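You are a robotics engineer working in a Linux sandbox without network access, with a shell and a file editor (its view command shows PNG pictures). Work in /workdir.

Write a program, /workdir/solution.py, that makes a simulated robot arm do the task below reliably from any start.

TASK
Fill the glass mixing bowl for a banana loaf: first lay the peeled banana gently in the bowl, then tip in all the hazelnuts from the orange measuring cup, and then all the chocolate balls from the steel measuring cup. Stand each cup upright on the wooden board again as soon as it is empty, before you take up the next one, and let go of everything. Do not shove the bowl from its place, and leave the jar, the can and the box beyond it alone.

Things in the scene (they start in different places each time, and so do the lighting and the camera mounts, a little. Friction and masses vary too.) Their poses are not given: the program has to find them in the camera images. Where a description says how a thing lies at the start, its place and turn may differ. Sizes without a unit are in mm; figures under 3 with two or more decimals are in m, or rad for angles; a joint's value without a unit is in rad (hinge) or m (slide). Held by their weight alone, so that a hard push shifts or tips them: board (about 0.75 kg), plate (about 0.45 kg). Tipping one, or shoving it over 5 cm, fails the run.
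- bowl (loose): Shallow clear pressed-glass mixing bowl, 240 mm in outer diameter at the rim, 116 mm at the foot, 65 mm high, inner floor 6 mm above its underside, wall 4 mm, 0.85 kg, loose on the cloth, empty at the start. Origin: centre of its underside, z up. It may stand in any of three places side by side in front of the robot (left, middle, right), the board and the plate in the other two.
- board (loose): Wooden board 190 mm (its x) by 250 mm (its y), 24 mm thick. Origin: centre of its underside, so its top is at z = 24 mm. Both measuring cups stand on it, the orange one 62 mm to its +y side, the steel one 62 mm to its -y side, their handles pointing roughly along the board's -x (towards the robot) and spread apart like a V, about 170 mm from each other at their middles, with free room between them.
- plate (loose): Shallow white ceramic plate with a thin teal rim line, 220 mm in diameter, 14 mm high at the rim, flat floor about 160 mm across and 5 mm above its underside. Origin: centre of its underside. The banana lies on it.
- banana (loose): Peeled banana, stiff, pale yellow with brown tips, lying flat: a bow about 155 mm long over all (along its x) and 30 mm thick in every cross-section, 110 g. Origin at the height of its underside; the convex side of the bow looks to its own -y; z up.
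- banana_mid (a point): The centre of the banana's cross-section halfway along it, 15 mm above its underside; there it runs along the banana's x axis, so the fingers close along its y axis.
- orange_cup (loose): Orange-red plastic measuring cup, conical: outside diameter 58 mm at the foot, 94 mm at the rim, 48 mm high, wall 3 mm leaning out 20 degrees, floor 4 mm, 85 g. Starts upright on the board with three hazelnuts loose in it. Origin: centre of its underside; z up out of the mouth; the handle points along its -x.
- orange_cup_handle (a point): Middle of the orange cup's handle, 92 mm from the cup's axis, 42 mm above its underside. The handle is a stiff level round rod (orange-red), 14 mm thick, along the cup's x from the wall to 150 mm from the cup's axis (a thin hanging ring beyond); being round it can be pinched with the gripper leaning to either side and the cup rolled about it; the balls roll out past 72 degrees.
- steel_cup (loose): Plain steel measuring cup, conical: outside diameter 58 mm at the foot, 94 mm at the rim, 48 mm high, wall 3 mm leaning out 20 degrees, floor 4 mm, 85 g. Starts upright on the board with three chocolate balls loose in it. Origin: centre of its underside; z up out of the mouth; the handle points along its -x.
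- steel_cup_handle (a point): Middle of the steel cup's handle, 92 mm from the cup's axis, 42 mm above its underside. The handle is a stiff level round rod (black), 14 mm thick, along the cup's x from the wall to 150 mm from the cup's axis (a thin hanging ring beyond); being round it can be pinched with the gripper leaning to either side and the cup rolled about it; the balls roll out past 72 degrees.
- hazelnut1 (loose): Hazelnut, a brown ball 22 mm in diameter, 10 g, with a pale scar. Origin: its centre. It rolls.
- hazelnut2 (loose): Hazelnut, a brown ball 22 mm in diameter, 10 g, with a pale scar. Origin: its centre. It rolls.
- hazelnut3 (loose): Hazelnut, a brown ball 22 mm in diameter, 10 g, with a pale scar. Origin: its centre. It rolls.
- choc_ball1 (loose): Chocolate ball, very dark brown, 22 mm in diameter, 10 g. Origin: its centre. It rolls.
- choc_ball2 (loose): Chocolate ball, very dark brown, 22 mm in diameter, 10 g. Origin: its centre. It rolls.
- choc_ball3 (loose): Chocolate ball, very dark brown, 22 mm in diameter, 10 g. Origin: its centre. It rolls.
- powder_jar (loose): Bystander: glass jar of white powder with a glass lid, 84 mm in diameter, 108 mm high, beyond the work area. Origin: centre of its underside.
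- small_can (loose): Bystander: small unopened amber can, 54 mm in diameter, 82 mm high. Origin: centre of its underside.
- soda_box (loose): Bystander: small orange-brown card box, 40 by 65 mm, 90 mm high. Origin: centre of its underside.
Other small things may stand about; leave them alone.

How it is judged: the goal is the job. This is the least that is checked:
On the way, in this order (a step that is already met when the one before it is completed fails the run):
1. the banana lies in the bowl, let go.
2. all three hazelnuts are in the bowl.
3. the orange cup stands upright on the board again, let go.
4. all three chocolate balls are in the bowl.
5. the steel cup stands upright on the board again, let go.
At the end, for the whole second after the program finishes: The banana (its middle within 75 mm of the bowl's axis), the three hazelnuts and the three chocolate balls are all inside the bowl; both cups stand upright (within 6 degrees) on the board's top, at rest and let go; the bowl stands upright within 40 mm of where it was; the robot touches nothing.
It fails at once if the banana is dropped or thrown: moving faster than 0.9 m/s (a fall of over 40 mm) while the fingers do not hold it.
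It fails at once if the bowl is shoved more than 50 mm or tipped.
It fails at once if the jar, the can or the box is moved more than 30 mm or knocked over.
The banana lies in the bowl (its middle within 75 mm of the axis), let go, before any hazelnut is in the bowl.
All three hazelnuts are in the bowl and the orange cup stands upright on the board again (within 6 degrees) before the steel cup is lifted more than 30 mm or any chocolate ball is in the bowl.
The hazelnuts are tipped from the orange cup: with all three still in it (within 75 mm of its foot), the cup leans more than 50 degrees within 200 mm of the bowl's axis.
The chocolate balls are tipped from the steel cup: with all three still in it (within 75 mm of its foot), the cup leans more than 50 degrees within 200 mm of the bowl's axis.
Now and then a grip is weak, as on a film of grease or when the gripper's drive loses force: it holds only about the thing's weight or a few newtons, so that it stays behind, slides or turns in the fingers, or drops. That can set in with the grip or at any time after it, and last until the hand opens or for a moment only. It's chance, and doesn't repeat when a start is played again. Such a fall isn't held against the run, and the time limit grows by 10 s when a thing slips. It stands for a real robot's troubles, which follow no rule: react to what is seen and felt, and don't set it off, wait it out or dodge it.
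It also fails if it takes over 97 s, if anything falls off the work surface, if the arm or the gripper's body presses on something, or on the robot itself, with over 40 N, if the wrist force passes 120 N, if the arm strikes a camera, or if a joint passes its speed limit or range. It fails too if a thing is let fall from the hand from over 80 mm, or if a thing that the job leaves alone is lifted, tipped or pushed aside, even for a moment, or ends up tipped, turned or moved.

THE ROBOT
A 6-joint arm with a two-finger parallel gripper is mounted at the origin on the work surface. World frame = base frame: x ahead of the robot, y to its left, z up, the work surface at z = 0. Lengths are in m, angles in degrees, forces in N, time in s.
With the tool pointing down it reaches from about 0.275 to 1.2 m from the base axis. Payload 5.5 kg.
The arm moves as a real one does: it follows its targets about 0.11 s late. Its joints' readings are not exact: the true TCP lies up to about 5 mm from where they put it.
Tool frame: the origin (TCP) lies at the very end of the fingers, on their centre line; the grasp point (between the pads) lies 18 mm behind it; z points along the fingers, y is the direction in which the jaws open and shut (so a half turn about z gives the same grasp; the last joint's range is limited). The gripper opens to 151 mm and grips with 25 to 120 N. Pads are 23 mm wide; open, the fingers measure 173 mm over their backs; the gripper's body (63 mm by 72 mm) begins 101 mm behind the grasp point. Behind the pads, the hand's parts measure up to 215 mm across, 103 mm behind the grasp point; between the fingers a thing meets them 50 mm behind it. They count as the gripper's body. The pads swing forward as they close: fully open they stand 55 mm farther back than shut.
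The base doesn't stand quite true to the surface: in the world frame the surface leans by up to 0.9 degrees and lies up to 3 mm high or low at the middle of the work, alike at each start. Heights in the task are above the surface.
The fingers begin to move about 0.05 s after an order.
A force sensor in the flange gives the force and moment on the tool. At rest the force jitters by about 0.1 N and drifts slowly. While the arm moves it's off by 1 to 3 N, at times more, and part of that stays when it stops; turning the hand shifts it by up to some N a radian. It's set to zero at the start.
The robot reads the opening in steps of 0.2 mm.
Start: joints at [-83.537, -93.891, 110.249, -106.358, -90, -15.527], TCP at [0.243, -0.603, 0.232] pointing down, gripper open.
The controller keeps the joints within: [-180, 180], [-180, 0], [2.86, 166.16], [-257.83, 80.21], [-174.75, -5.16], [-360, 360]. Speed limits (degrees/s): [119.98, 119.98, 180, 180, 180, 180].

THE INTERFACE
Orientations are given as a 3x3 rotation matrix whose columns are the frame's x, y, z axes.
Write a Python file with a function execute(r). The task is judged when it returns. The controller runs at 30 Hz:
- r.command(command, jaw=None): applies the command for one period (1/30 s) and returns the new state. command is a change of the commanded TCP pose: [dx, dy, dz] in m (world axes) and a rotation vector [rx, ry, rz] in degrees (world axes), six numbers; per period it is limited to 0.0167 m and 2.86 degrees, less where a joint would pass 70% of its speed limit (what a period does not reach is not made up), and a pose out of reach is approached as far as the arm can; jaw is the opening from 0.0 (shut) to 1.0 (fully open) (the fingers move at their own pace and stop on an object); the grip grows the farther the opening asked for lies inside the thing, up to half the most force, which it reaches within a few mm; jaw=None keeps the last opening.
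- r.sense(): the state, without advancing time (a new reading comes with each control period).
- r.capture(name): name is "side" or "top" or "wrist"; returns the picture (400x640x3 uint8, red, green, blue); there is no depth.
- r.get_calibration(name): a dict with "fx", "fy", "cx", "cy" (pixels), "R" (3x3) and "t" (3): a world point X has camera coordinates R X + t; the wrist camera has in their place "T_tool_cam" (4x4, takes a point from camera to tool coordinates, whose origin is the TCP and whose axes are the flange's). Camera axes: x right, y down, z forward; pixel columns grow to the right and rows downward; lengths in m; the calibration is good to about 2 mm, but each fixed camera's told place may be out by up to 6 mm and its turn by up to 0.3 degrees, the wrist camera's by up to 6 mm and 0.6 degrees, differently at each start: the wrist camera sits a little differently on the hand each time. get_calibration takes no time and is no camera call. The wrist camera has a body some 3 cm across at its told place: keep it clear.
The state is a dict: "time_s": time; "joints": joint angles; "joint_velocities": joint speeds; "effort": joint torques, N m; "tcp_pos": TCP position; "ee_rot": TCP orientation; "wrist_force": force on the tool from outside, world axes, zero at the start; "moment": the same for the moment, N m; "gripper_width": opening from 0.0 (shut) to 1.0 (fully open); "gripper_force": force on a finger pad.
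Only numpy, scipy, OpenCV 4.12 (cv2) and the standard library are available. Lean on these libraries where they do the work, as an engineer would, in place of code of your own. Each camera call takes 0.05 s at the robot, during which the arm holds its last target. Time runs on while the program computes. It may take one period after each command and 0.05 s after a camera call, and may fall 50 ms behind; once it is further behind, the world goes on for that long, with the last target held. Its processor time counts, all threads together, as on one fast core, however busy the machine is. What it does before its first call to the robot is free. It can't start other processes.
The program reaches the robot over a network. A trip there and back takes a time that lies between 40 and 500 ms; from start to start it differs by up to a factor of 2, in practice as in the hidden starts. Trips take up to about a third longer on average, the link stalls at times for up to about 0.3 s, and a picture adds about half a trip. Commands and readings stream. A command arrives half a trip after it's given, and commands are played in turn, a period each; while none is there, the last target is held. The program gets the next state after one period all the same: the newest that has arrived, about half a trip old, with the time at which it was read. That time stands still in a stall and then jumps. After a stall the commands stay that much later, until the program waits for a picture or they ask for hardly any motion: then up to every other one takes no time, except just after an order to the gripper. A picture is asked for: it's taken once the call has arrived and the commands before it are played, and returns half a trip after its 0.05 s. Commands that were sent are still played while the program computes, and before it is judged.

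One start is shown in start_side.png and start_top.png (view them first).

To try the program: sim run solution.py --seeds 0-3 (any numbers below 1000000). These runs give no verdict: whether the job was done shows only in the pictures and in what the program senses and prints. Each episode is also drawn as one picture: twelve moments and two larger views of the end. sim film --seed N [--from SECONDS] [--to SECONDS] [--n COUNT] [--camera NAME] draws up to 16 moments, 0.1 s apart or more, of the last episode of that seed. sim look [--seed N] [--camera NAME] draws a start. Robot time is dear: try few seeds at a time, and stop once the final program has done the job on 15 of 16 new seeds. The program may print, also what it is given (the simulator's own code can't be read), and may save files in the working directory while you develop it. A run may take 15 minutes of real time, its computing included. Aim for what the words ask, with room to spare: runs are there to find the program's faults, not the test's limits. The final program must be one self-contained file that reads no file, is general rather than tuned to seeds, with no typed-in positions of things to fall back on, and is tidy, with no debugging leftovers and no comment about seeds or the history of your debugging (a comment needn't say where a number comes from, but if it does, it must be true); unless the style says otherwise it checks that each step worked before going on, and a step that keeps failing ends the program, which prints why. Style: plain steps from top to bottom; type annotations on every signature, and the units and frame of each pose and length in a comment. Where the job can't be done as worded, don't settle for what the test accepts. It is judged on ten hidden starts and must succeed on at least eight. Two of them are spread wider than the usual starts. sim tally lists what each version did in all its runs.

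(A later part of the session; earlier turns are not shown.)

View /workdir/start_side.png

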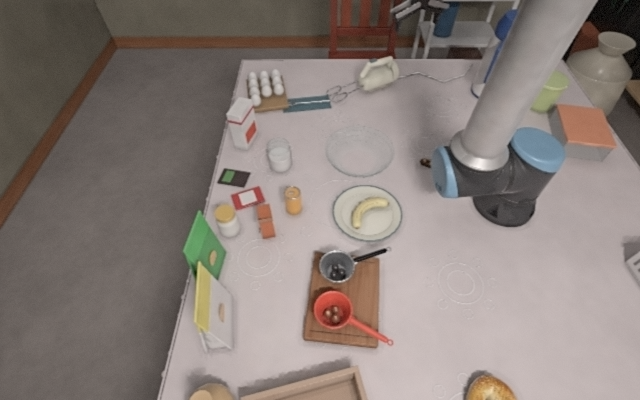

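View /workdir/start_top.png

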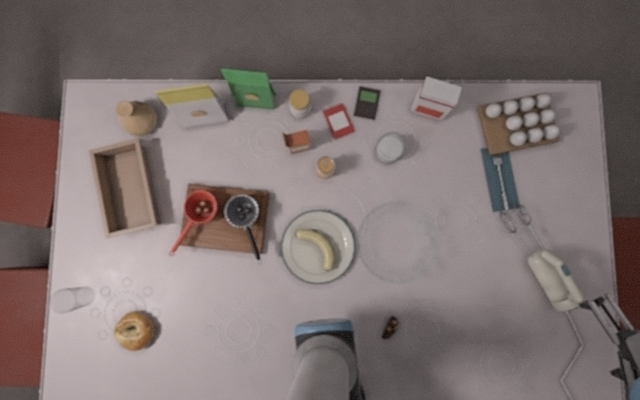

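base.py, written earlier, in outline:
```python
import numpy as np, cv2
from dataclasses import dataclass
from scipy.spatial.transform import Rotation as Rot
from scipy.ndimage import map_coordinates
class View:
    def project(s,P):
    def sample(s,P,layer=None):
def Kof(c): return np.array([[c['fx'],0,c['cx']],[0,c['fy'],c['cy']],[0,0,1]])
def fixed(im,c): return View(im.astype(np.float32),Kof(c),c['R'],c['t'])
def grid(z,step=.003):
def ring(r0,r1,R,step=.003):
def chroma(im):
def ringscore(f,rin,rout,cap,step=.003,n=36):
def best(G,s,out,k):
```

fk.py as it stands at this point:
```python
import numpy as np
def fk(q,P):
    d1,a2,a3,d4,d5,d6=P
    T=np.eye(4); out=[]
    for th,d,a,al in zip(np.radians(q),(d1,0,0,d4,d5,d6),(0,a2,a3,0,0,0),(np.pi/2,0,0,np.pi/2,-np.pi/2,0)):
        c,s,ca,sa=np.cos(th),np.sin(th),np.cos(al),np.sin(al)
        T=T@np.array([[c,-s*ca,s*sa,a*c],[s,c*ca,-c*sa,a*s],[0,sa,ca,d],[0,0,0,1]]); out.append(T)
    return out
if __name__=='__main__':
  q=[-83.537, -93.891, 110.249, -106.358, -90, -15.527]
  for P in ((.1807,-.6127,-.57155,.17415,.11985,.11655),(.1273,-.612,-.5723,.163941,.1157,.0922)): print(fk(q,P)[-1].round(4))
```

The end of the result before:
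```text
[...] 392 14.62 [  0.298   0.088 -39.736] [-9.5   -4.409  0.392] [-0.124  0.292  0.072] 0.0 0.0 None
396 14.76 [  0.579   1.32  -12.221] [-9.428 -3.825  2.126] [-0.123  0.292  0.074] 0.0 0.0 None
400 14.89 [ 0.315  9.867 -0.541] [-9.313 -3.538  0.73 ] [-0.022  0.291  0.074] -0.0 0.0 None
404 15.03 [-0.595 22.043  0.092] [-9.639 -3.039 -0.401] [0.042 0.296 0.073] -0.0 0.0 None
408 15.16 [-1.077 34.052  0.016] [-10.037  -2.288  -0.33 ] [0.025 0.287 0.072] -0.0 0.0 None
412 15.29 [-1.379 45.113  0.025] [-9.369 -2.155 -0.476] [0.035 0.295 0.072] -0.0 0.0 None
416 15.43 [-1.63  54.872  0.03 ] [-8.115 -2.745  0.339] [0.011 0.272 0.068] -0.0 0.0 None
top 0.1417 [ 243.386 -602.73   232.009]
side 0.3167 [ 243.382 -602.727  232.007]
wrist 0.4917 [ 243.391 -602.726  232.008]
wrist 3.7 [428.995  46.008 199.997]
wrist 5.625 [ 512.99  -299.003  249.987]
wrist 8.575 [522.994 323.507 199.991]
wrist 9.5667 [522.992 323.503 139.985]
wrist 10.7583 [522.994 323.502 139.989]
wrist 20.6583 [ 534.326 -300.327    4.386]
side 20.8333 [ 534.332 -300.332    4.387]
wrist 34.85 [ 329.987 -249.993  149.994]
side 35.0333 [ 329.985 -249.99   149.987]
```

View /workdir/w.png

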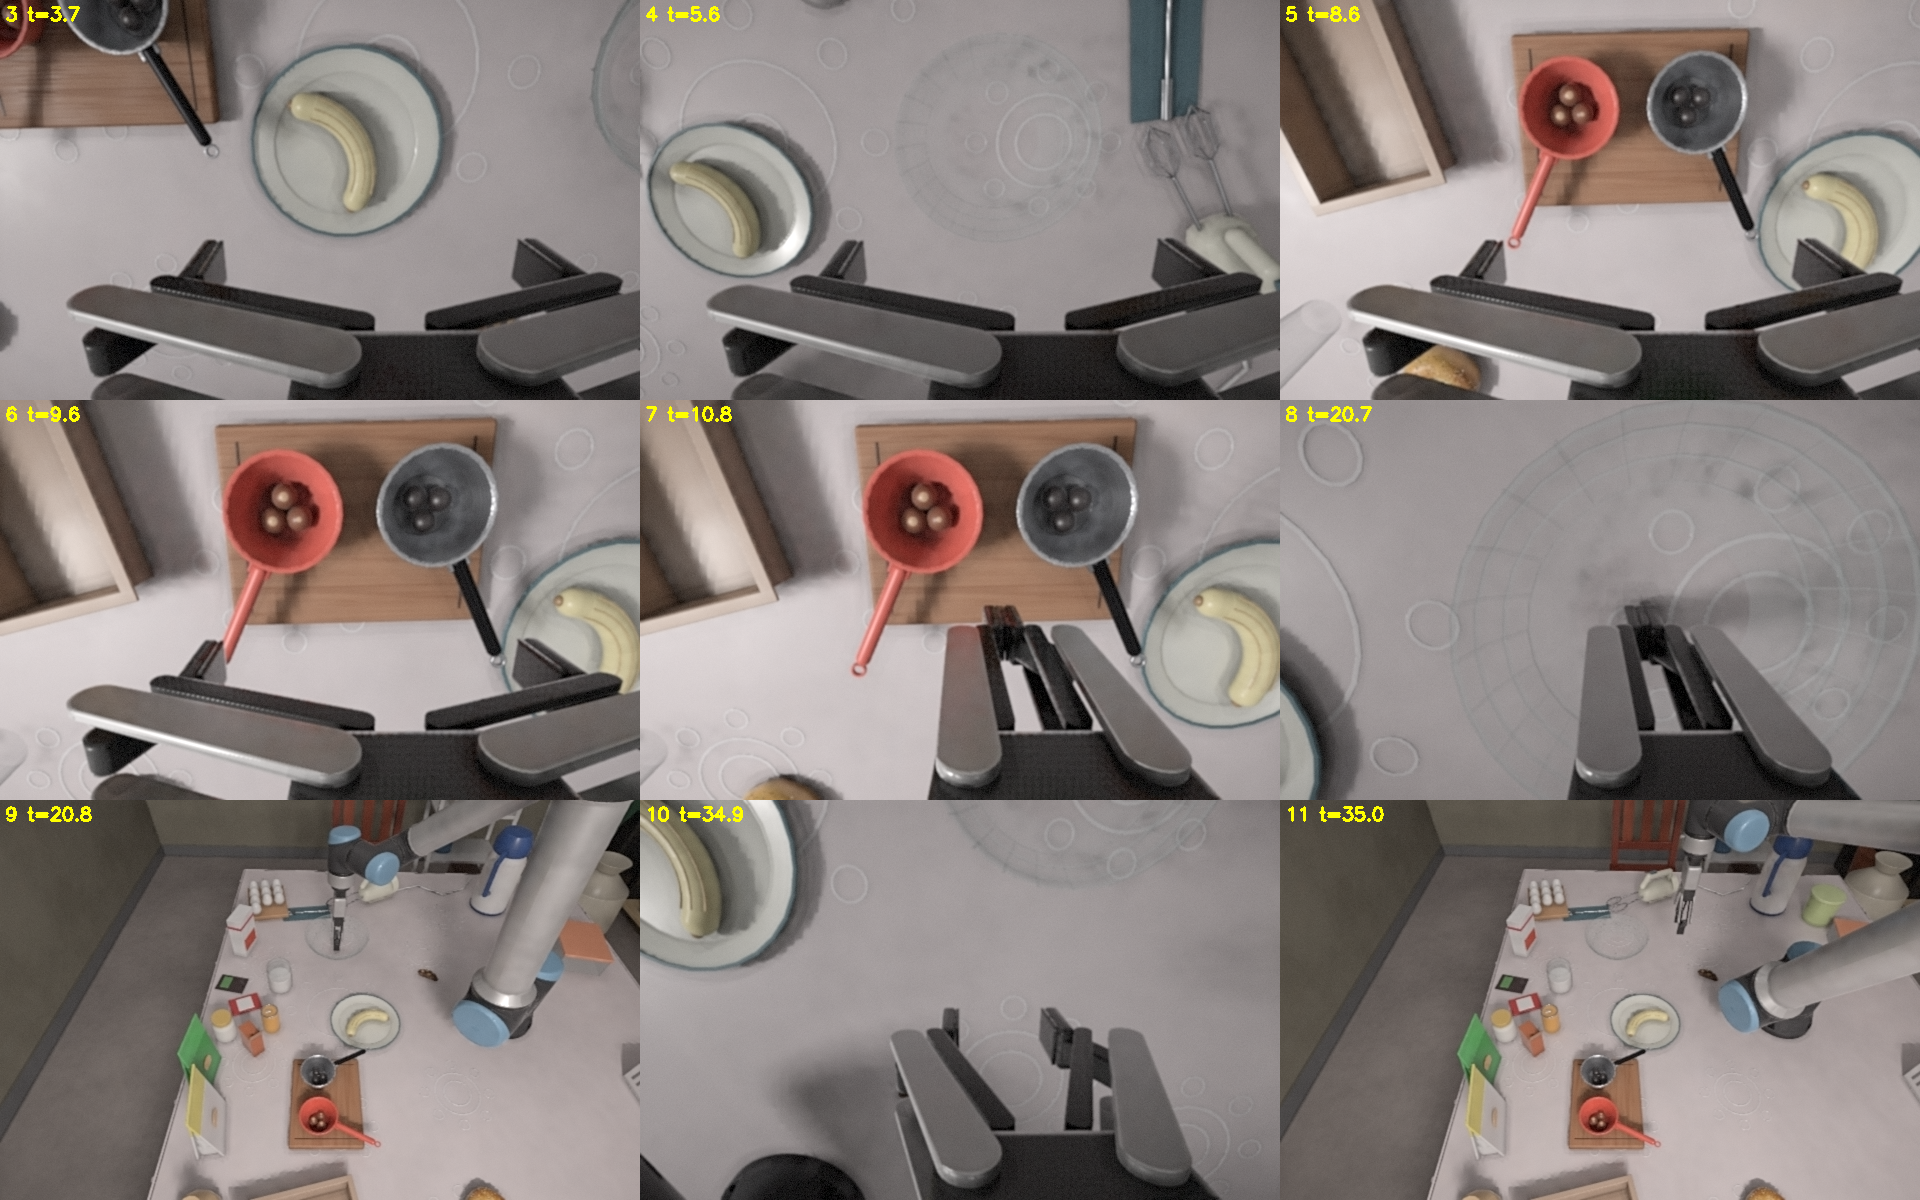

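```bash
cd /workdir; cat > fine.py <<'E'
from base import *
from scipy.optimize import minimize, least_squares
def surf(p): return .0031-.0068*p[0]+.002*p[1]
def wrist(pic,T):
    _,im,c,s=pic; W=np.eye(4); W[:3,:3]=s['ee_rot']; W[:3,3]=s['tcp_pos']; M=np.linalg.inv(W@T)
    return View(im.astype(np.float32),Kof(c),M[:3,:3],M[:3,3])
def mount(ims,c):
    T=c['T_tool_cam'].copy(); M=np.linalg.inv(T); L=np.log(np.max([im.astype(np.float32).mean(2) for im in ims],0)+4)
    v=View(L,Kof(c),M[:3,:3],M[:3,3]); sh=np.arange(-24,24.1,.5); S=np.stack(np.meshgrid(sh,sh),-1).reshape(-1,1,2)
    P=[];UV=[];sc=[]
    for s in (-1,1):
        corner=np.array([.0115,s*.0755,-.055])
        score=1
        for along,out in (([-.014,0,0],[0,-s*.0008,0]),([0,s*.007,0],[.0008,0,0])):
            pts=corner+np.linspace(.1,1,10)[:,None]*along
            a,b=[(v.project(pts+k*np.array(out))+S).astype(np.float32) for k in (1,-1)]
            d=cv2.remap(L,a,None,cv2.INTER_LINEAR)-cv2.remap(L,b,None,cv2.INTER_LINEAR)
            score=score*np.clip(d.mean(1),0,None)
        P.append(corner);UV.append(v.project(corner)+S[score.argmax(),0]);sc.append(score.max())
    P=np.array(P);UV=np.array(UV)
    f=least_squares(lambda d:(v.project(P-d)-UV).ravel(),np.zeros(3))
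    T[:3,3]+=f.x
    return T,f.x,f.fun,sc
A=np.arange(60)*2*np.pi/60; U=np.c_[np.cos(A),np.sin(A),0*A]
def rimscore(v,C,r,cap=40,h=.0012):
    C=np.reshape(C,(-1,1,3)); d=np.linalg.norm(v.sample(C+U*(r+h))-v.sample(C+U*(r-h)),axis=-1); return (d/(d+cap)).mean(1)
def rim(v,c,r,span=.024):
    for span,st in ((span,.0015),(.002,.00025)):
        a=np.arange(-span,span+1e-6,st); C=c+np.stack(np.meshgrid(a,a,[0]),-1).reshape(-1,3); s=rimscore(v,C,r); c=C[s.argmax()]
    return c,s.max()
def tri(vs,ps):
    A_=0;b=0
    for v,p in zip(vs,ps):
        o=-v.R.T@v.t; d=(p-o)/np.linalg.norm(p-o); M=np.eye(3)-np.outer(d,d); A_=A_+M; b=b+M@o
    return np.linalg.solve(A_,b)
if __name__=='__main__':
    import pickle
    np.set_printoptions(precision=2,suppress=True,linewidth=200)
    for i in range(14):
        d=pickle.load(open(f'data/p{i}.pkl','rb')); T,x,f,sc=mount([d['wrist']],d['wrist_cal']); print(i,x*1000,f,np.array(sc))
    for k in (0,1):
        log,pics=pickle.load(open(f'data/r{k}.pkl','rb'))
        T,x,f,sc=mount([pics[2][1]],pics[2][2]); print(x*1000, mount([pics[4][1]],pics[2][2])[1]*1000)
        c=coarse(fixed(pics[0][1],pics[0][2]),fixed(pics[1][1],pics[1][2]))
        for n in ('orange','steel'):
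            p=c[n][0].copy(); p[2]=surf(p)+.072; print(n,p*1000)
            for j in (5,6):
                v=wrist(pics[j],T); q,s=rim(v,p,.047); rs=np.arange(.042,.052,.0005); print(q*1000,s,rs[np.argmax([rimscore(v,q,r)[0] for r in rs])])
        p=c['plate'][0].copy(); p[2]=surf(p)+.014; vs=[wrist(pics[j],T) for j in (3,4)]; 
        print('plate',p*1000,[rim(v,p,.109)[0]*1000 for v in vs])
        ps=[]
        for v in vs:
            a=np.arange(-.12,.12,.001); G=p+np.stack(np.meshgrid(a,a,[.006]),-1)[:,:,0]; g,y=chroma(v.sample(G)); m=(y>.14)&(g>-.12); ps.append(G[m].mean(0)); print(m.sum(),ps[-1]*1000)
        print('banana',tri(vs,ps)*1000)
        p=c['bowl'][0].copy(); p[2]=surf(p)+.065; print('bowl',p*1000, rim(vs[1],p,.120))
E
python3 fine.py
```

```text
0 [ 1.32 -1.39  3.68] [-0.   -0.75  0.    0.75] [0.68 0.55]
1 [0.35 4.07 3.03] [-0. -1.  0.  1.] [0.57 0.28]
2 [-6.02 -1.48 -0.3 ] [ 0.  1. -0. -1.] [0.42 0.48]
3 [-2.98 -0.16 -2.29] [-0. -1.  0.  1.] [0.46 0.25]
4 [-2.31  0.04  4.71] [-0.  -0.5  0.   0.5] [0.39 0.38]
5 [ 2.58 -1.04  1.82] [ 0.  1. -0. -1.] [0.45 0.29]
6 [-1.83 -1.56  6.11] [-0.  -0.5  0.   0.5] [0.33 0.67]
7 [-0.5   1.75  3.72] [ 0.  1. -0. -1.] [0.86 0.63]
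8 [-1.72  1.4   3.65] [-0.   -0.75  0.    0.75] [0.64 0.55]
9 [-2.8  -2.15  4.25] [ 0.    0.25 -0.   -0.25] [0.11 0.34]
10 [ 2.59 -2.16  1.17] [ 0.   0.5 -0.  -0.5] [0.6  0.45]
11 [ 1.63  4.02 -0.81] [-0.   -0.75  0.    0.75] [0.65 0.49]
12 [-5.74  1.18  5.76] [ 0.   3.5 -0.  -3.5] [0.13 0.51]
13 [ 2.19 -9.41 -5.06] [ 0.  1. -0. -1.] [0.27 0.33]
[0.35 4.07 3.03] [0.59 4.07 3.11]
orange [557.    22.    71.36]
[576.5   11.25  71.36] 0.5037996 0.04800000000000001
[576.5   11.5   71.36] 0.5629268 0.04800000000000001
steel [ 572.   -101.     71.01]
[ 577.25 -116.     71.01] 0.55437523 0.046000000000000006
[ 577.5  -115.75   71.01] 0.5764139 0.04650000000000001
plate [617.   253.    13.41] [array([627.75, 241.  ,  13.41]), array([632.5 , 259.25,  13.41])]
4643 [626.71 243.33  19.41]
0 [nan nan nan]
banana [nan nan nan]
bowl [ 479.   -374.     64.09] (array([ 0.47, -0.4 ,  0.06]), np.float32(0.1960959))
[ 1.32 -1.39  3.68] [ 1.2  -1.39  3.64]
orange [593.   388.    71.84]
[588.75 378.    71.84] 0.5577456 0.046000000000000006
[588.5  377.75  71.84] 0.5705042 0.046000000000000006
steel [593.   259.    71.59]
[594.25 258.25  71.59] 0.58811194 0.043500000000000004
[592.75 257.    71.59] 0.6038004 0.043500000000000004
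plate [449.    46.    14.14] [array([445.  ,  43.75,  14.14]), array([442.5 ,  42.5 ,  14.14])]
5059 [449.97  44.78  20.14]
6121 [448.07  41.8   20.14]
banana [448.2   44.28  16.78]
bowl [ 533.   -299.     63.88] (array([ 0.53, -0.32,  0.06]), np.float32(0.13925394))
/workdir/fine.py:53: RuntimeWarning: Mean of empty slice.
  a=np.arange(-.12,.12,.001); G=p+np.stack(np.meshgrid(a,a,[.006]),-1)[:,:,0]; g,y=chroma(v.sample(G)); m=(y>.14)&(g>-.12); ps.append(G[m].mean(0)); print(m.sum(),ps[-1]*1000)
numpy/_core/_methods.py:136: RuntimeWarning: invalid value encountered in divide
  ret = um.true_divide(
```

```bash
cd /workdir; cat > solution.py <<'E'
"""Fill the mixing bowl: lay the banana in it, then tip in the hazelnuts and the chocolate balls.

Lengths are in m, angles in degrees, times in s. Points and rotations are in the world (base)
frame unless a comment says otherwise; a "height" is measured from the work surface.
"""
from dataclasses import dataclass
from typing import Any, Callable, Optional

import cv2
import numpy as np
from scipy.optimize import least_squares
from scipy.spatial.transform import Rotation

Array = np.ndarray
cv2.setNumThreads(1)

# ---- The robot ----
PERIOD = 1 / 30                              # s
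JAW_SPAN = 0.151                             # m, fully open
PAD_DEPTH = 0.018                            # m, grasp point behind the TCP, along tool z
PAD_CORNERS = np.array([[0.0115, -0.0755, -0.055], [0.0115, 0.0755, -0.055]])  # m, tool frame, jaws open
D1, A2, A3, D4, D5, D6 = 0.1807, 0.6127, 0.57155, 0.17415, 0.11985, 0.39905   # m, links; D6 ends at the TCP
JOINT_LOW = np.array([-175, -175, 8, -252, -169])         # degrees, joints 1 to 5, inside their limits
JOINT_HIGH = np.array([175, -5, 162, 75, -11])
JOINT_SPEED = 0.6 * np.array([120, 120, 180, 180, 180, 180])   # degrees/s
SURFACE = np.array([-0.0068, 0.002, 0.0031])  # z = a x + b y + c (m, world), measured by touch
UP = np.array([0.0, 0.0, 1.0])

# ---- The things (m) ----
BOWL_RADIUS, BOWL_HEIGHT = 0.120, 0.065
PLATE_RADIUS, PLATE_HEIGHT, PLATE_FLOOR = 0.110, 0.014, 0.005
BOARD_HEIGHT = 0.024
BANANA_RADIUS = 0.015
CUP_RADIUS, CUP_HEIGHT, CUP_SPACING = 0.047, 0.048, 0.124
HANDLE_RADIUS, HANDLE_HEIGHT = 0.007, 0.042

# ---- The plan ----
LOOK_HEIGHT = 0.21        # m, TCP, for pictures from above
BANANA_REST = 0.035       # m, height of the banana's middle when it is let go in the bowl
GRIP_DISTANCE = 0.072     # m, from the cup's axis along the handle
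CARRY_HEIGHT = 0.128      # m, handle; the cup's foot clears the bowl and the other cup
POUR_HEIGHT = 0.108       # m, handle; the tipped cup clears the banana
POUR_ANGLE = 92.0         # degrees of roll about the handle
TRIES = 3


class Failure(Exception):
    """A step cannot be completed; the message says why."""


# ======================================================================== geometry

def at_height(point: Array, height: float) -> Array:
    """The world point `height` above the surface at the x, y of `point`."""
    return np.array([point[0], point[1], SURFACE @ [point[0], point[1], 1.0] + height])


def heading(yaw: Any) -> Array:
    """Level unit vector(s), `yaw` degrees to the left of world x."""
    a = np.radians(yaw)
    return np.stack([np.cos(a), np.sin(a), np.zeros_like(a)], axis=-1)


def level_distance(a: Array, b: Array) -> Any:
    return np.linalg.norm((a - b)[..., :2], axis=-1)


def hand(yaw: float, lean: float = 0.0, pitch: float = 0.0) -> Rotation:
    """Tool pointing down, its x along `yaw`, leaning right by `lean`, then forward by `pitch`."""
    return Rotation.from_euler("ZXY", [yaw, 180 + lean, -pitch], degrees=True)


def joints_for(tcp: Array, rot: Rotation) -> Array:
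    """Joint angles (degrees) for TCP poses, in the arm's starting posture; NaN out of reach."""
    x, _, z = np.moveaxis(rot.as_matrix(), -1, 0)
    wrist = tcp - D6 * z
    with np.errstate(invalid="ignore"):
        q1 = np.arctan2(wrist[..., 1], wrist[..., 0]) - np.arcsin(D4 / np.hypot(wrist[..., 0], wrist[..., 1]))
        ahead, axis = heading(np.degrees(q1)), heading(np.degrees(q1) + 90)
        q5 = -np.arccos(np.sum(z * axis, -1))
        hinge = np.cross(z, axis) / -np.sin(q5)[..., None]          # axis of joint 5
        q6 = np.arctan2(np.sum(np.cross(hinge, x) * z, -1), np.sum(hinge * x, -1))
        forearm_end = wrist + D5 * hinge
        reach, rise = np.sum(forearm_end * ahead, -1), forearm_end[..., 2] - D1
        q3 = np.arccos((reach**2 + rise**2 - A2**2 - A3**2) / (2 * A2 * A3))
    q2 = -np.arctan2(rise, reach) - np.arctan2(A3 * np.sin(q3), A2 + A3 * np.cos(q3))
    q4 = np.arctan2(-hinge[..., 2], np.sum(hinge * ahead, -1)) - np.pi / 2 - q2 - q3
    return np.degrees(np.stack([q1, q2, q3, q4, q5, q6], -1))
E
python3 - <<'E'
from solution import *
import pickle
np.set_printoptions(precision=2,suppress=True,linewidth=200)
log,pics=pickle.load(open('data/r1.pkl','rb'))
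for s,_,_ in log[::200]: print(s['joints'],joints_for(s['tcp_pos'],Rotation.from_matrix(s['ee_rot'])))
from fk import fk
for q in ([-20,-70,120,-150,-60,30],[10,-90,140,-120,-130,-50]):
    T=np.diag([-1,-1,1,1.])@fk(q,(.1807,-.6127,-.57155,.17415,.11985,.39905))[-1]; print(joints_for(T[:3,3],Rotation.from_matrix(T[:3,:3])*Rotation.from_euler('z',-90,degrees=True)))
print(hand(0,30).as_matrix(),hand(0,0,20).as_matrix())
E
```

```text
[ -83.54  -93.89  110.25 -106.36  -90.    -15.53] [ -83.55  -71.93   85.3  -103.37  -90.    -15.54]
[   4.88 -101.85  119.46 -107.61  -90.      4.87] [   4.87  -79.27   97.12 -107.85  -90.      4.86]
[  15.53  -95.26  120.38 -115.21  -90.     15.53] [  15.51  -73.6    96.21 -112.7   -90.     15.51]
[ -45.35  -95.65  120.64 -115.    -90.    -45.34] [ -45.37  -73.93   96.61 -112.68  -90.    -45.36]
[  15.55 -116.17  134.69 -108.51  -90.     15.53] [  15.53  -90.55  115.85 -115.3   -90.     15.51]
[ -20.    -55.8    90.73 -134.93  -60.     30.  ]
[  10.    -65.14  119.25 -124.11 -130.    -50.  ]
[[ 1.    0.    0.  ]
 [ 0.   -0.87  0.5 ]
 [ 0.   -0.5  -0.87]] [[ 0.94  0.   -0.34]
 [-0.   -1.   -0.  ]
 [-0.34  0.   -0.94]]
```

```bash
cd /workdir; sed -i 's/forearm_end = wrist + D5/forearm_end = wrist - D5/' solution.py; cat >> solution.py <<'E'


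def reachable(tcp: Array, rot: Rotation) -> bool:
    q = joints_for(tcp, rot)[..., :5]
    return bool(np.all((q > JOINT_LOW) & (q < JOINT_HIGH)))


@dataclass
class View:
    """A picture and its camera: a world point X has camera coordinates R X + t."""
    image: Array
    K: Array
    R: Array
    t: Array

    def project(self, points: Array) -> Array:
        c = (points @ self.R.T + self.t) @ self.K.T
        return (c[..., :2] / c[..., 2:]).astype(np.float32)

    def sample(self, points: Array) -> Array:
        """Colours at a 2-D array of world points."""
        return cv2.remap(self.image, self.project(points), None, cv2.INTER_LINEAR, borderMode=cv2.BORDER_REPLICATE)


def make_view(image: Array, calibration: dict, R: Array, t: Array) -> View:
    c = calibration
    K = np.array([[c["fx"], 0, c["cx"]], [0, c["fy"], c["cy"]], [0, 0, 1]])
    return View(image.astype(np.float32), K, np.asarray(R), np.asarray(t))


def triangulate(views: list[View], points: list[Array]) -> Array:
    """The world point nearest to the rays from each camera through its point."""
    lhs, rhs = np.zeros((3, 3)), np.zeros(3)
    for view, point in zip(views, points):
        eye = -view.R.T @ view.t
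        ray = (point - eye) / np.linalg.norm(point - eye)
        across = np.eye(3) - np.outer(ray, ray)
        lhs, rhs = lhs + across, rhs + across @ eye
    return np.linalg.solve(lhs, rhs)


# ======================================================================== the arm

class Arm:
    """Streams smooth moves and keeps the commanded TCP pose (`pos` in m, `rot`; world frame)."""

    def __init__(self, r: Any) -> None:
        self.r = r
        self.state = r.sense()
        self.pos = np.array(self.state["tcp_pos"])
        self.rot = Rotation.from_matrix(self.state["ee_rot"])
        self.mount = np.array(r.get_calibration("wrist")["T_tool_cam"])   # camera to tool frame

    @property
    def opening(self) -> float:
        return self.state["gripper_width"] * JAW_SPAN

    @property
    def grasp_point(self) -> Array:
        return self.pos - PAD_DEPTH * self.rot.apply(UP)

    def step(self, pos: Array, rot: Rotation, opening: Optional[float] = None) -> None:
        change = np.r_[pos - self.pos, (rot * self.rot.inv()).as_rotvec(degrees=True)]
        self.state = self.r.command(change, None if opening is None else opening / JAW_SPAN)
        self.pos, self.rot = pos, rot

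    def wait(self, seconds: float, opening: Optional[float] = None) -> None:
        for _ in range(round(seconds / PERIOD)):
            self.step(self.pos, self.rot, opening)

    def move(self, target: Array, rot: Optional[Rotation] = None, speed: float = 0.45, accel: float = 1.5,
             opening: Optional[float] = None) -> None:
        """Take the grasp point straight to `target`, at up to `speed` (m/s) and `accel` (m/s^2)."""
        start, start_rot = self.grasp_point, self.rot
        turn = np.zeros(3) if rot is None else (rot * start_rot.inv()).as_rotvec()

        def poses(count: int) -> tuple[Array, Rotation]:
            share = (1 - np.cos(np.linspace(0, np.pi, count + 1)))[:, None] / 2
            rots = Rotation.from_rotvec(share * turn) * start_rot
            return start + share * (target - start) + PAD_DEPTH * rots.apply(UP), rots

        if not reachable(*poses(40)):
            raise Failure(f"the way to {np.round(target, 3)} is out of the arm's reach")
        joint_steps = np.abs(np.diff(np.unwrap(joints_for(*poses(40)), period=360, axis=0), axis=0))
        length, angle = np.linalg.norm(target - start), np.degrees(np.linalg.norm(turn))
        seconds = max(np.pi / 2 * length / speed, np.pi * np.sqrt(length / accel / 2), np.pi / 2 * angle / 80,
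                      np.sqrt(angle / 50), 40 * np.max(joint_steps / JOINT_SPEED), 0.1)
        positions, rots = poses(int(np.ceil(seconds / PERIOD)))
        for i in range(1, len(positions)):
            self.step(positions[i], rots[i], opening)

    def settle(self) -> None:
        """Wait for the arm to come to rest on its target."""
        for _ in range(45):
            self.wait(PERIOD)
            if np.linalg.norm(self.state["tcp_pos"] - self.pos) < 0.0007 and np.max(np.abs(self.state["joint_velocities"])) < 1:
                return
        self.pos, self.rot = np.array(self.state["tcp_pos"]), Rotation.from_matrix(self.state["ee_rot"])

    def set_jaws(self, opening: float) -> None:
        """Ask for `opening` (m) and wait until the fingers have got there or stopped on something."""
        for i in range(60):
            before = self.opening
            self.wait(PERIOD, opening)
            pressing = opening < self.opening and self.state["gripper_force"] > 15 and abs(self.opening - before) < 0.0003
            if abs(self.opening - opening) < 0.001 or pressing or (i > 25 and abs(self.opening - before) < 0.0001):
                return

    def picture(self, name: str) -> View:
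        self.settle()
        image, calibration = self.r.capture(name), self.r.get_calibration(name)
        if name != "wrist":
            return make_view(image, calibration, calibration["R"], calibration["t"])
        tool = np.eye(4)
        tool[:3, :3], tool[:3, 3] = self.state["ee_rot"], self.state["tcp_pos"]
        world_to_camera = np.linalg.inv(tool @ self.mount)
        return make_view(image, calibration, world_to_camera[:3, :3], world_to_camera[:3, 3])

    def look_at(self, point: Array, sideways: float = 0.0) -> View:
        """A wrist picture of `point` from above, with the open fingers out of the way."""
        self.move(at_height(point + [-0.04, sideways, 0], LOOK_HEIGHT + PAD_DEPTH), hand(0), opening=JAW_SPAN)
        self.set_jaws(JAW_SPAN)
        return self.picture("wrist")


# ======================================================================== seeing

def grid(centre: Array, half_x: float, half_y: float, step: float) -> Array:
    """Level grid of world points about `centre`; axis 0 runs along x, axis 1 along y."""
    x, y = np.meshgrid(np.arange(-half_x, half_x, step), np.arange(-half_y, half_y, step), indexing="ij")
    return centre + np.dstack([x, y, np.zeros_like(x)])


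def work_area(height: float) -> Array:
    """Grid, in 3 mm steps, over all that the arm can reach in front of it."""
    return grid(np.array([0.52, 0.0, height]), 0.33, 0.65, 0.003)


def greenness(colour: Array) -> Array:
    return np.log((colour[..., 1] + 4) / (colour[..., 0] + 4))


def yellowness(colour: Array) -> Array:
    return np.log((colour[..., 1] + 4) / (colour[..., 2] + 4))


def brightness(colour: Array) -> Array:
    return np.log(colour.mean(-1) + 4)


def peak(points: Array, score: Array, least: float, what: str) -> Array:
    if not score.max() >= least:
        raise Failure(f"cannot see {what} (score {score.max():.2f})")
    print(what, round(float(score.max()), 2), points.reshape(-1, points.shape[-1])[score.argmax()].round(4))  #DBG
    return points.reshape(-1, points.shape[-1])[score.argmax()]


def disc_score(layer: Array, inner: float, outer: float, contrast: float, step: float) -> Array:
    """Per cell, the share of directions in which `layer` falls by `contrast` between two radii (m).

    Directions that meet a NaN cell count for nothing.
    """
    pad = int(outer / step) + 2
    padded = np.pad(layer, pad, constant_values=np.nan)
    rows, cols = layer.shape
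    score = np.zeros_like(layer)
    for direction in heading(np.arange(0, 360, 10))[:, :2]:
        (i, j), (k, m) = pad + np.rint(np.outer((inner, outer), direction) / step).astype(int)
        fall = padded[i:i + rows, j:j + cols] - padded[k:k + rows, m:m + cols]
        score += np.nan_to_num(np.clip(fall / contrast, -1, 1), copy=False)
    return score / 36


def glass_score(view: View, points: Array, margin: float) -> Array:
    """How well each grid point does as the middle of the bowl's rim: glass tints the cloth faintly green."""
    step = points[1, 0, 0] - points[0, 0, 0]
    tint = greenness(cv2.GaussianBlur(view.sample(points), (0, 0), 1))
    tint[np.abs(tint - np.median(tint)) > 0.05] = np.nan
    return disc_score(tint, BOWL_RADIUS - margin, BOWL_RADIUS + margin, 0.007, step)


def spot_plate(top: View) -> Array:
    points = work_area(PLATE_HEIGHT)
    colour = top.sample(points)
    tint = disc_score(greenness(cv2.GaussianBlur(colour, (0, 0), 1)), 0.104, 0.122, 0.02, 0.003)
    rim_line = disc_score(brightness(colour), 0.099, 0.109, 0.12, 0.003)
    return peak(points, (tint + rim_line) / 2, 0.6, "the plate")


def spot_cups(top: View) -> tuple[Array, Array]:
    """Rough middles of the rims of the orange and the steel cup."""
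    points = work_area(BOARD_HEIGHT + CUP_HEIGHT)
    tint = greenness(cv2.GaussianBlur(top.sample(points), (0, 0), 1))
    tint -= np.median(tint)
    orange = peak(points, disc_score(np.clip(-tint, 0.2, 0.8), 0.038, 0.060, 0.3, 0.003), 0.55, "the orange cup")
    beside = (np.abs(level_distance(points, orange) - CUP_SPACING) < 0.03) & (points[..., 1] < orange[1])
    return orange, peak(points, beside * disc_score(tint, 0.040, 0.054, 0.2, 0.003), 0.3, "the steel cup")


def spot_bowl(views: list[View], others: list[Array]) -> Array:
    points = work_area(BOWL_HEIGHT)
    free = np.all([level_distance(points, other) > 0.15 for other in others], axis=0)
    return peak(points, free * np.mean([glass_score(view, points, 0.009) for view in views], axis=0), 0.3, "the bowl")


def fit_bowl(view: View, guess: Array) -> Array:
    """Middle of the bowl's rim, from a wrist picture."""
    points = grid(at_height(guess, BOWL_HEIGHT), 0.17, 0.17, 0.002)
    return peak(points, glass_score(view, points, 0.005), 0.3, "the bowl's rim")


def fit_mount(views: list[View], mount: Array) -> Array:
    """`mount` shifted so that the corners of the open pads lie where the wrist pictures show them."""
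    light = np.max([brightness(view.image) for view in views], axis=0)     # the dark pads stay dark
    tool_to_camera = np.linalg.inv(mount)
    camera = View(light, views[0].K, tool_to_camera[:3, :3], tool_to_camera[:3, 3])
    shifts = grid(np.zeros(3), 22, 22, 0.5)[..., :2].reshape(-1, 1, 2).astype(np.float32)     # pixels
    seen = []
    for corner, side in zip(PAD_CORNERS, (-1, 1)):
        score = 1.0
        for along, outward in (([-0.014, 0, 0], [0, -side * 0.0008, 0]), ([0, side * 0.007, 0], [0.0008, 0, 0])):
            edge = corner + np.linspace(0.1, 1, 10)[:, None] * along
            outside, inside = (cv2.remap(light, camera.project(p) + shifts, None, cv2.INTER_LINEAR)
                               for p in (edge + outward, edge - outward))
            score = score * np.clip(np.mean(outside - inside, axis=1), 0, None)
        seen.append(camera.project(corner) + peak(shifts, score, 0.1, "the fingertips"))
    fit = least_squares(lambda mm: (camera.project(PAD_CORNERS - mm / 1000) - np.array(seen)).ravel().astype(float),
                        np.ones(3), diff_step=0.01)
    print("mount", fit.x.round(1), fit.fun.round(1))  #DBG
    corrected = mount.copy()
    corrected[:3, 3] += fit.x / 1000
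    return corrected


@dataclass
class Banana:
    middle: Array     # m, centre of the cross-section halfway along
    centroid: Array   # m
    yaw: float        # degrees, direction of its length, within 90 of world x


def fit_banana(view: View, points: Array) -> Banana:
    """The banana as it appears on the level grid `points`."""
    step = points[1, 0, 0] - points[0, 0, 0]
    colour = view.sample(points)
    yellow = yellowness(colour) - np.median(yellowness(colour))
    mask = (yellow > 0.11) & (greenness(colour) > -0.6 * yellow - 0.04) & (brightness(colour) > 3.8)
    size = int(0.008 / step) | 1
    mask = cv2.morphologyEx(mask.astype(np.uint8), cv2.MORPH_OPEN, np.ones((size, size), np.uint8))
    count, labels = cv2.connectedComponents(mask)
    for label in sorted(range(1, count), key=lambda k: -np.count_nonzero(labels == k)):
        cells = points[labels == label]
        centroid = cells.mean(0)
        along = np.linalg.svd(cells - centroid, full_matrices=False)[2][0]
        run = (cells - centroid) @ along
        print("blob", round(len(cells) * step**2 * 1e6), round(np.ptp(run), 3), centroid.round(3))  #DBG
        if 0.0025 < len(cells) * step**2 < 0.008 and 0.11 < np.ptp(run) < 0.2:
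            yaw = (np.degrees(np.arctan2(along[1], along[0])) + 90) % 180 - 90
            return Banana(cells[np.abs(run) < 0.012].mean(0), centroid, yaw)
    raise Failure("cannot see the banana")


def rim_score(view: View, centres: Array, spokes: Array) -> Array:
    """Strength (0 to 1) of the colour edge along cup rims; `spokes` are unit vectors from the centres."""
    inside, outside = (view.sample(centres[:, None] + (CUP_RADIUS + d) * spokes) for d in (-0.0015, 0.001))
    edge = np.linalg.norm(inside - outside, axis=-1)
    return np.mean(edge / (edge + 40), axis=1)


@dataclass
class Cup:
    rim: Array     # m, middle of the rim
    grip: Array    # m, where to pinch, on the handle's axis
    yaw: float     # degrees, direction from the handle to the cup


def fit_cup(view: View, guess: Array, name: str) -> Cup:
    """The cup standing on the board near `guess`, from a wrist picture."""
    rim = at_height(guess, BOARD_HEIGHT + CUP_HEIGHT)
    for span, step in ((0.036, 0.0015), (0.002, 0.0004)):
        centres = grid(rim, span, span, step).reshape(-1, 3)
        rim = peak(centres, rim_score(view, centres, heading(np.arange(0, 360, 7.5))), 0.3, f"the {name} cup's rim")

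    yaws, offsets = (a.ravel() for a in np.meshgrid(np.arange(-100, 100, 0.5), np.arange(-0.003, 0.0031, 0.001)))
    along, across = heading(yaws), heading(yaws + 90)
    grips = rim - (CUP_HEIGHT - HANDLE_HEIGHT) * UP - GRIP_DISTANCE * along + offsets[:, None] * across
    rods = grips[:, None] - np.linspace(-0.012, 0.068, 16)[:, None] * along[:, None]
    score = 0.0
    for side in (-1, 1):
        on, off = (view.sample(rods + side * d * across[:, None]) for d in (HANDLE_RADIUS - 0.002, HANDLE_RADIUS + 0.002))
        contrast = greenness(off) - greenness(on) if name == "orange" else (brightness(off) - brightness(on)) / 2
        score = score + np.mean(np.tanh(contrast / 0.3), axis=1) / 2
    *grip, yaw = peak(np.c_[grips, yaws], score, 0.3, f"the {name} cup's handle")
    return Cup(rim, np.array(grip), yaw)


# ======================================================================== the steps

def lay_banana(arm: Arm, guess: Array, bowl: Array) -> None:
    views = [arm.look_at(guess, side) for side in (0.06, -0.06)]
    sights = [fit_banana(view, grid(at_height(guess, 0.02), 0.14, 0.14, 0.0015)) for view in views]
    middle = triangulate(views, [s.middle for s in sights])
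    centroid = triangulate(views, [s.centroid for s in sights])
    print("banana", middle, centroid - at_height(centroid, 0), [s.yaw for s in sights])
    rot = hand(sights[1].yaw)
    grip = at_height(middle, PLATE_FLOOR + 0.004 + PAD_DEPTH)
    arm.move(grip + 0.06 * UP, rot, opening=0.055)
    arm.set_jaws(0.055)
    arm.move(grip, speed=0.15)
    arm.settle()
    arm.set_jaws(0.026)
    arm.wait(0.2)
    arm.picture("wrist")
    arm.move(at_height(grip, 0.11))
    arm.picture("wrist")
    target = bowl + middle - centroid
    arm.move(at_height(target, 0.11))
    arm.picture("wrist")
    arm.move(at_height(target, 0.058), speed=0.15)
    arm.settle()
    f0 = arm.state["wrist_force"].copy()
    for _ in range(150):
        arm.step(arm.pos - 0.0002 * UP, arm.rot)
        if arm.state["wrist_force"][2] - f0[2] > 2:
            break
    print("touch", arm.state["tcp_pos"] - at_height(target, 0.0 + 0.004 - 0.015))
    arm.set_jaws(0.055)
    arm.move(at_height(target, 0.12))


def pour(arm: Arm, cup: Cup, bowl: Array, lean: float) -> None:
    rot = hand(cup.yaw, lean)
    arm.move(cup.grip - 0.07 * rot.apply(UP) + 0.01 * UP, rot, opening=0.04)
    arm.set_jaws(0.04)
    arm.move(cup.grip, speed=0.15)
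    arm.picture("wrist")
    arm.set_jaws(0.0)
    arm.wait(0.2)
    arm.picture("wrist")
    arm.move(at_height(cup.grip, CARRY_HEIGHT), speed=0.2)
    arm.picture("wrist")
    yaw = cup.yaw
    mouth = np.sign(lean) * heading(yaw + 90)
    spot = bowl - GRIP_DISTANCE * heading(yaw) - 0.025 * mouth
    arm.move(at_height(spot, CARRY_HEIGHT), hand(yaw, lean), accel=1.0)
    arm.picture("wrist")
    arm.move(at_height(spot, POUR_HEIGHT), hand(yaw, lean - np.sign(lean) * 60))
    arm.move(at_height(spot, POUR_HEIGHT), hand(yaw, lean - np.sign(lean) * POUR_ANGLE))
    arm.wait(0.5)
    arm.picture("wrist")
    arm.move(at_height(spot, CARRY_HEIGHT), hand(yaw, lean))
    arm.picture("wrist")
    arm.move(at_height(cup.grip, CARRY_HEIGHT), rot)
    arm.picture("wrist")
    arm.move(cup.grip + 0.001 * UP, speed=0.1)
    arm.picture("wrist")
    arm.set_jaws(0.04)
    arm.move(cup.grip - 0.07 * rot.apply(UP) + 0.01 * UP)


def execute(r: Any) -> None:
    arm = Arm(r)
    top, side, fingers = arm.picture("top"), arm.picture("side"), arm.picture("wrist")
    plate = spot_plate(top)
    orange, steel = spot_cups(top)
    bowl = spot_bowl([top, side], [plate, orange, steel])
    view = arm.look_at(bowl)
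    arm.mount = fit_mount([fingers, view], arm.mount)
    bowl = fit_bowl(arm.picture("wrist"), bowl)
    lay_banana(arm, plate, bowl)
    arm.look_at(bowl)
    for name, guess, lean in (("orange", orange, -40), ("steel", steel, 40)):
        cup = fit_cup(arm.look_at((orange + steel) / 2 - [0.03, 0, 0]), guess, name)
        pour(arm, cup, bowl, lean)
    arm.look_at((orange + steel) / 2 - [0.03, 0, 0])
    arm.look_at(bowl)
E
python3 - <<'E'
from solution import *
import pickle
np.set_printoptions(precision=3,suppress=True,linewidth=200)
log,pics=pickle.load(open('data/r1.pkl','rb'))
for s,_,_ in log[::400]: print(s['joints'],joints_for(s['tcp_pos'],Rotation.from_matrix(s['ee_rot'])))
from fk import fk
for q in ([-20,-70,120,-150,-60,30],[10,-90,140,-120,-130,-50]):
    T=np.diag([-1,-1,1,1.])@fk(q,(.1807,-.6127,-.57155,.17415,.11985,.39905))[-1]; print(joints_for(T[:3,3],Rotation.from_matrix(T[:3,:3])*Rotation.from_euler('z',-90,degrees=True)))
for i in range(14):
    d=pickle.load(open(f'data/p{i}.pkl','rb')); t,s=[make_view(d[k],d[k+'_cal'],d[k+'_cal']['R'],d[k+'_cal']['t']) for k in ('top','side')]
    import io,contextlib
    with contextlib.redirect_stdout(io.StringIO()): o=[spot_plate(t),*spot_cups(t)]
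    spot_bowl([t,s],o); 
    try: fit_banana(t,work_area(.02))
    except Failure as e: print(e)
E
```

```text
[ -83.537  -93.891  110.249 -106.358  -90.     -15.527] [ -83.551  -93.934  110.284 -106.351  -90.     -15.541]
[  15.529  -95.259  120.378 -115.21   -89.998   15.529] [  15.514  -95.305  120.407 -115.192  -89.998   15.514]
[  15.55  -116.173  134.69  -108.513  -89.996   15.532] [  15.528 -116.246  134.723 -108.473  -89.996   15.51 ]
[ -20.  -70.  120. -150.  -60.   30.]
[  10.  -90.  140. -120. -130.  -50.]
the bowl 0.82 [ 0.535 -0.299  0.065]
blob 6435 0.155 [0.454 0.05  0.02 ]
the bowl 0.84 [ 0.481 -0.38   0.065]
blob 6102 0.154 [0.618 0.255 0.02 ]
the bowl 0.89 [ 0.409 -0.35   0.065]
blob 5958 0.15 [ 0.494 -0.039  0.02 ]
the bowl 0.92 [0.616 0.373 0.065]
blob 5895 0.157 [ 0.412 -0.176  0.02 ]
the bowl 1.0 [0.478 0.037 0.065]
blob 6309 0.162 [0.486 0.388 0.02 ]
the bowl 0.93 [0.577 0.379 0.065]
blob 5985 0.153 [ 0.477 -0.249  0.02 ]
the bowl 0.93 [0.571 0.025 0.065]
blob 5481 0.152 [0.467 0.291 0.02 ]
the bowl 0.72 [ 0.622 -0.344  0.065]
blob 5706 0.148 [0.602 0.195 0.02 ]
the bowl 0.92 [0.601 0.286 0.065]
blob 6399 0.157 [0.571 0.05  0.02 ]
the bowl 0.91 [0.631 0.331 0.065]
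blob 6174 0.151 [ 0.455 -0.384  0.02 ]
the bowl 0.83 [0.583 0.295 0.065]
blob 5598 0.154 [0.448 0.097 0.02 ]
the bowl 0.67 [ 0.556 -0.347  0.065]
blob 5130 0.15 [0.514 0.371 0.02 ]
the bowl 1.0 [0.562 0.337 0.065]
blob 5571 0.149 [0.596 0.051 0.02 ]
the bowl 1.0 [ 0.643 -0.104  0.065]
blob 5049 0.151 [0.57  0.225 0.02 ]
```

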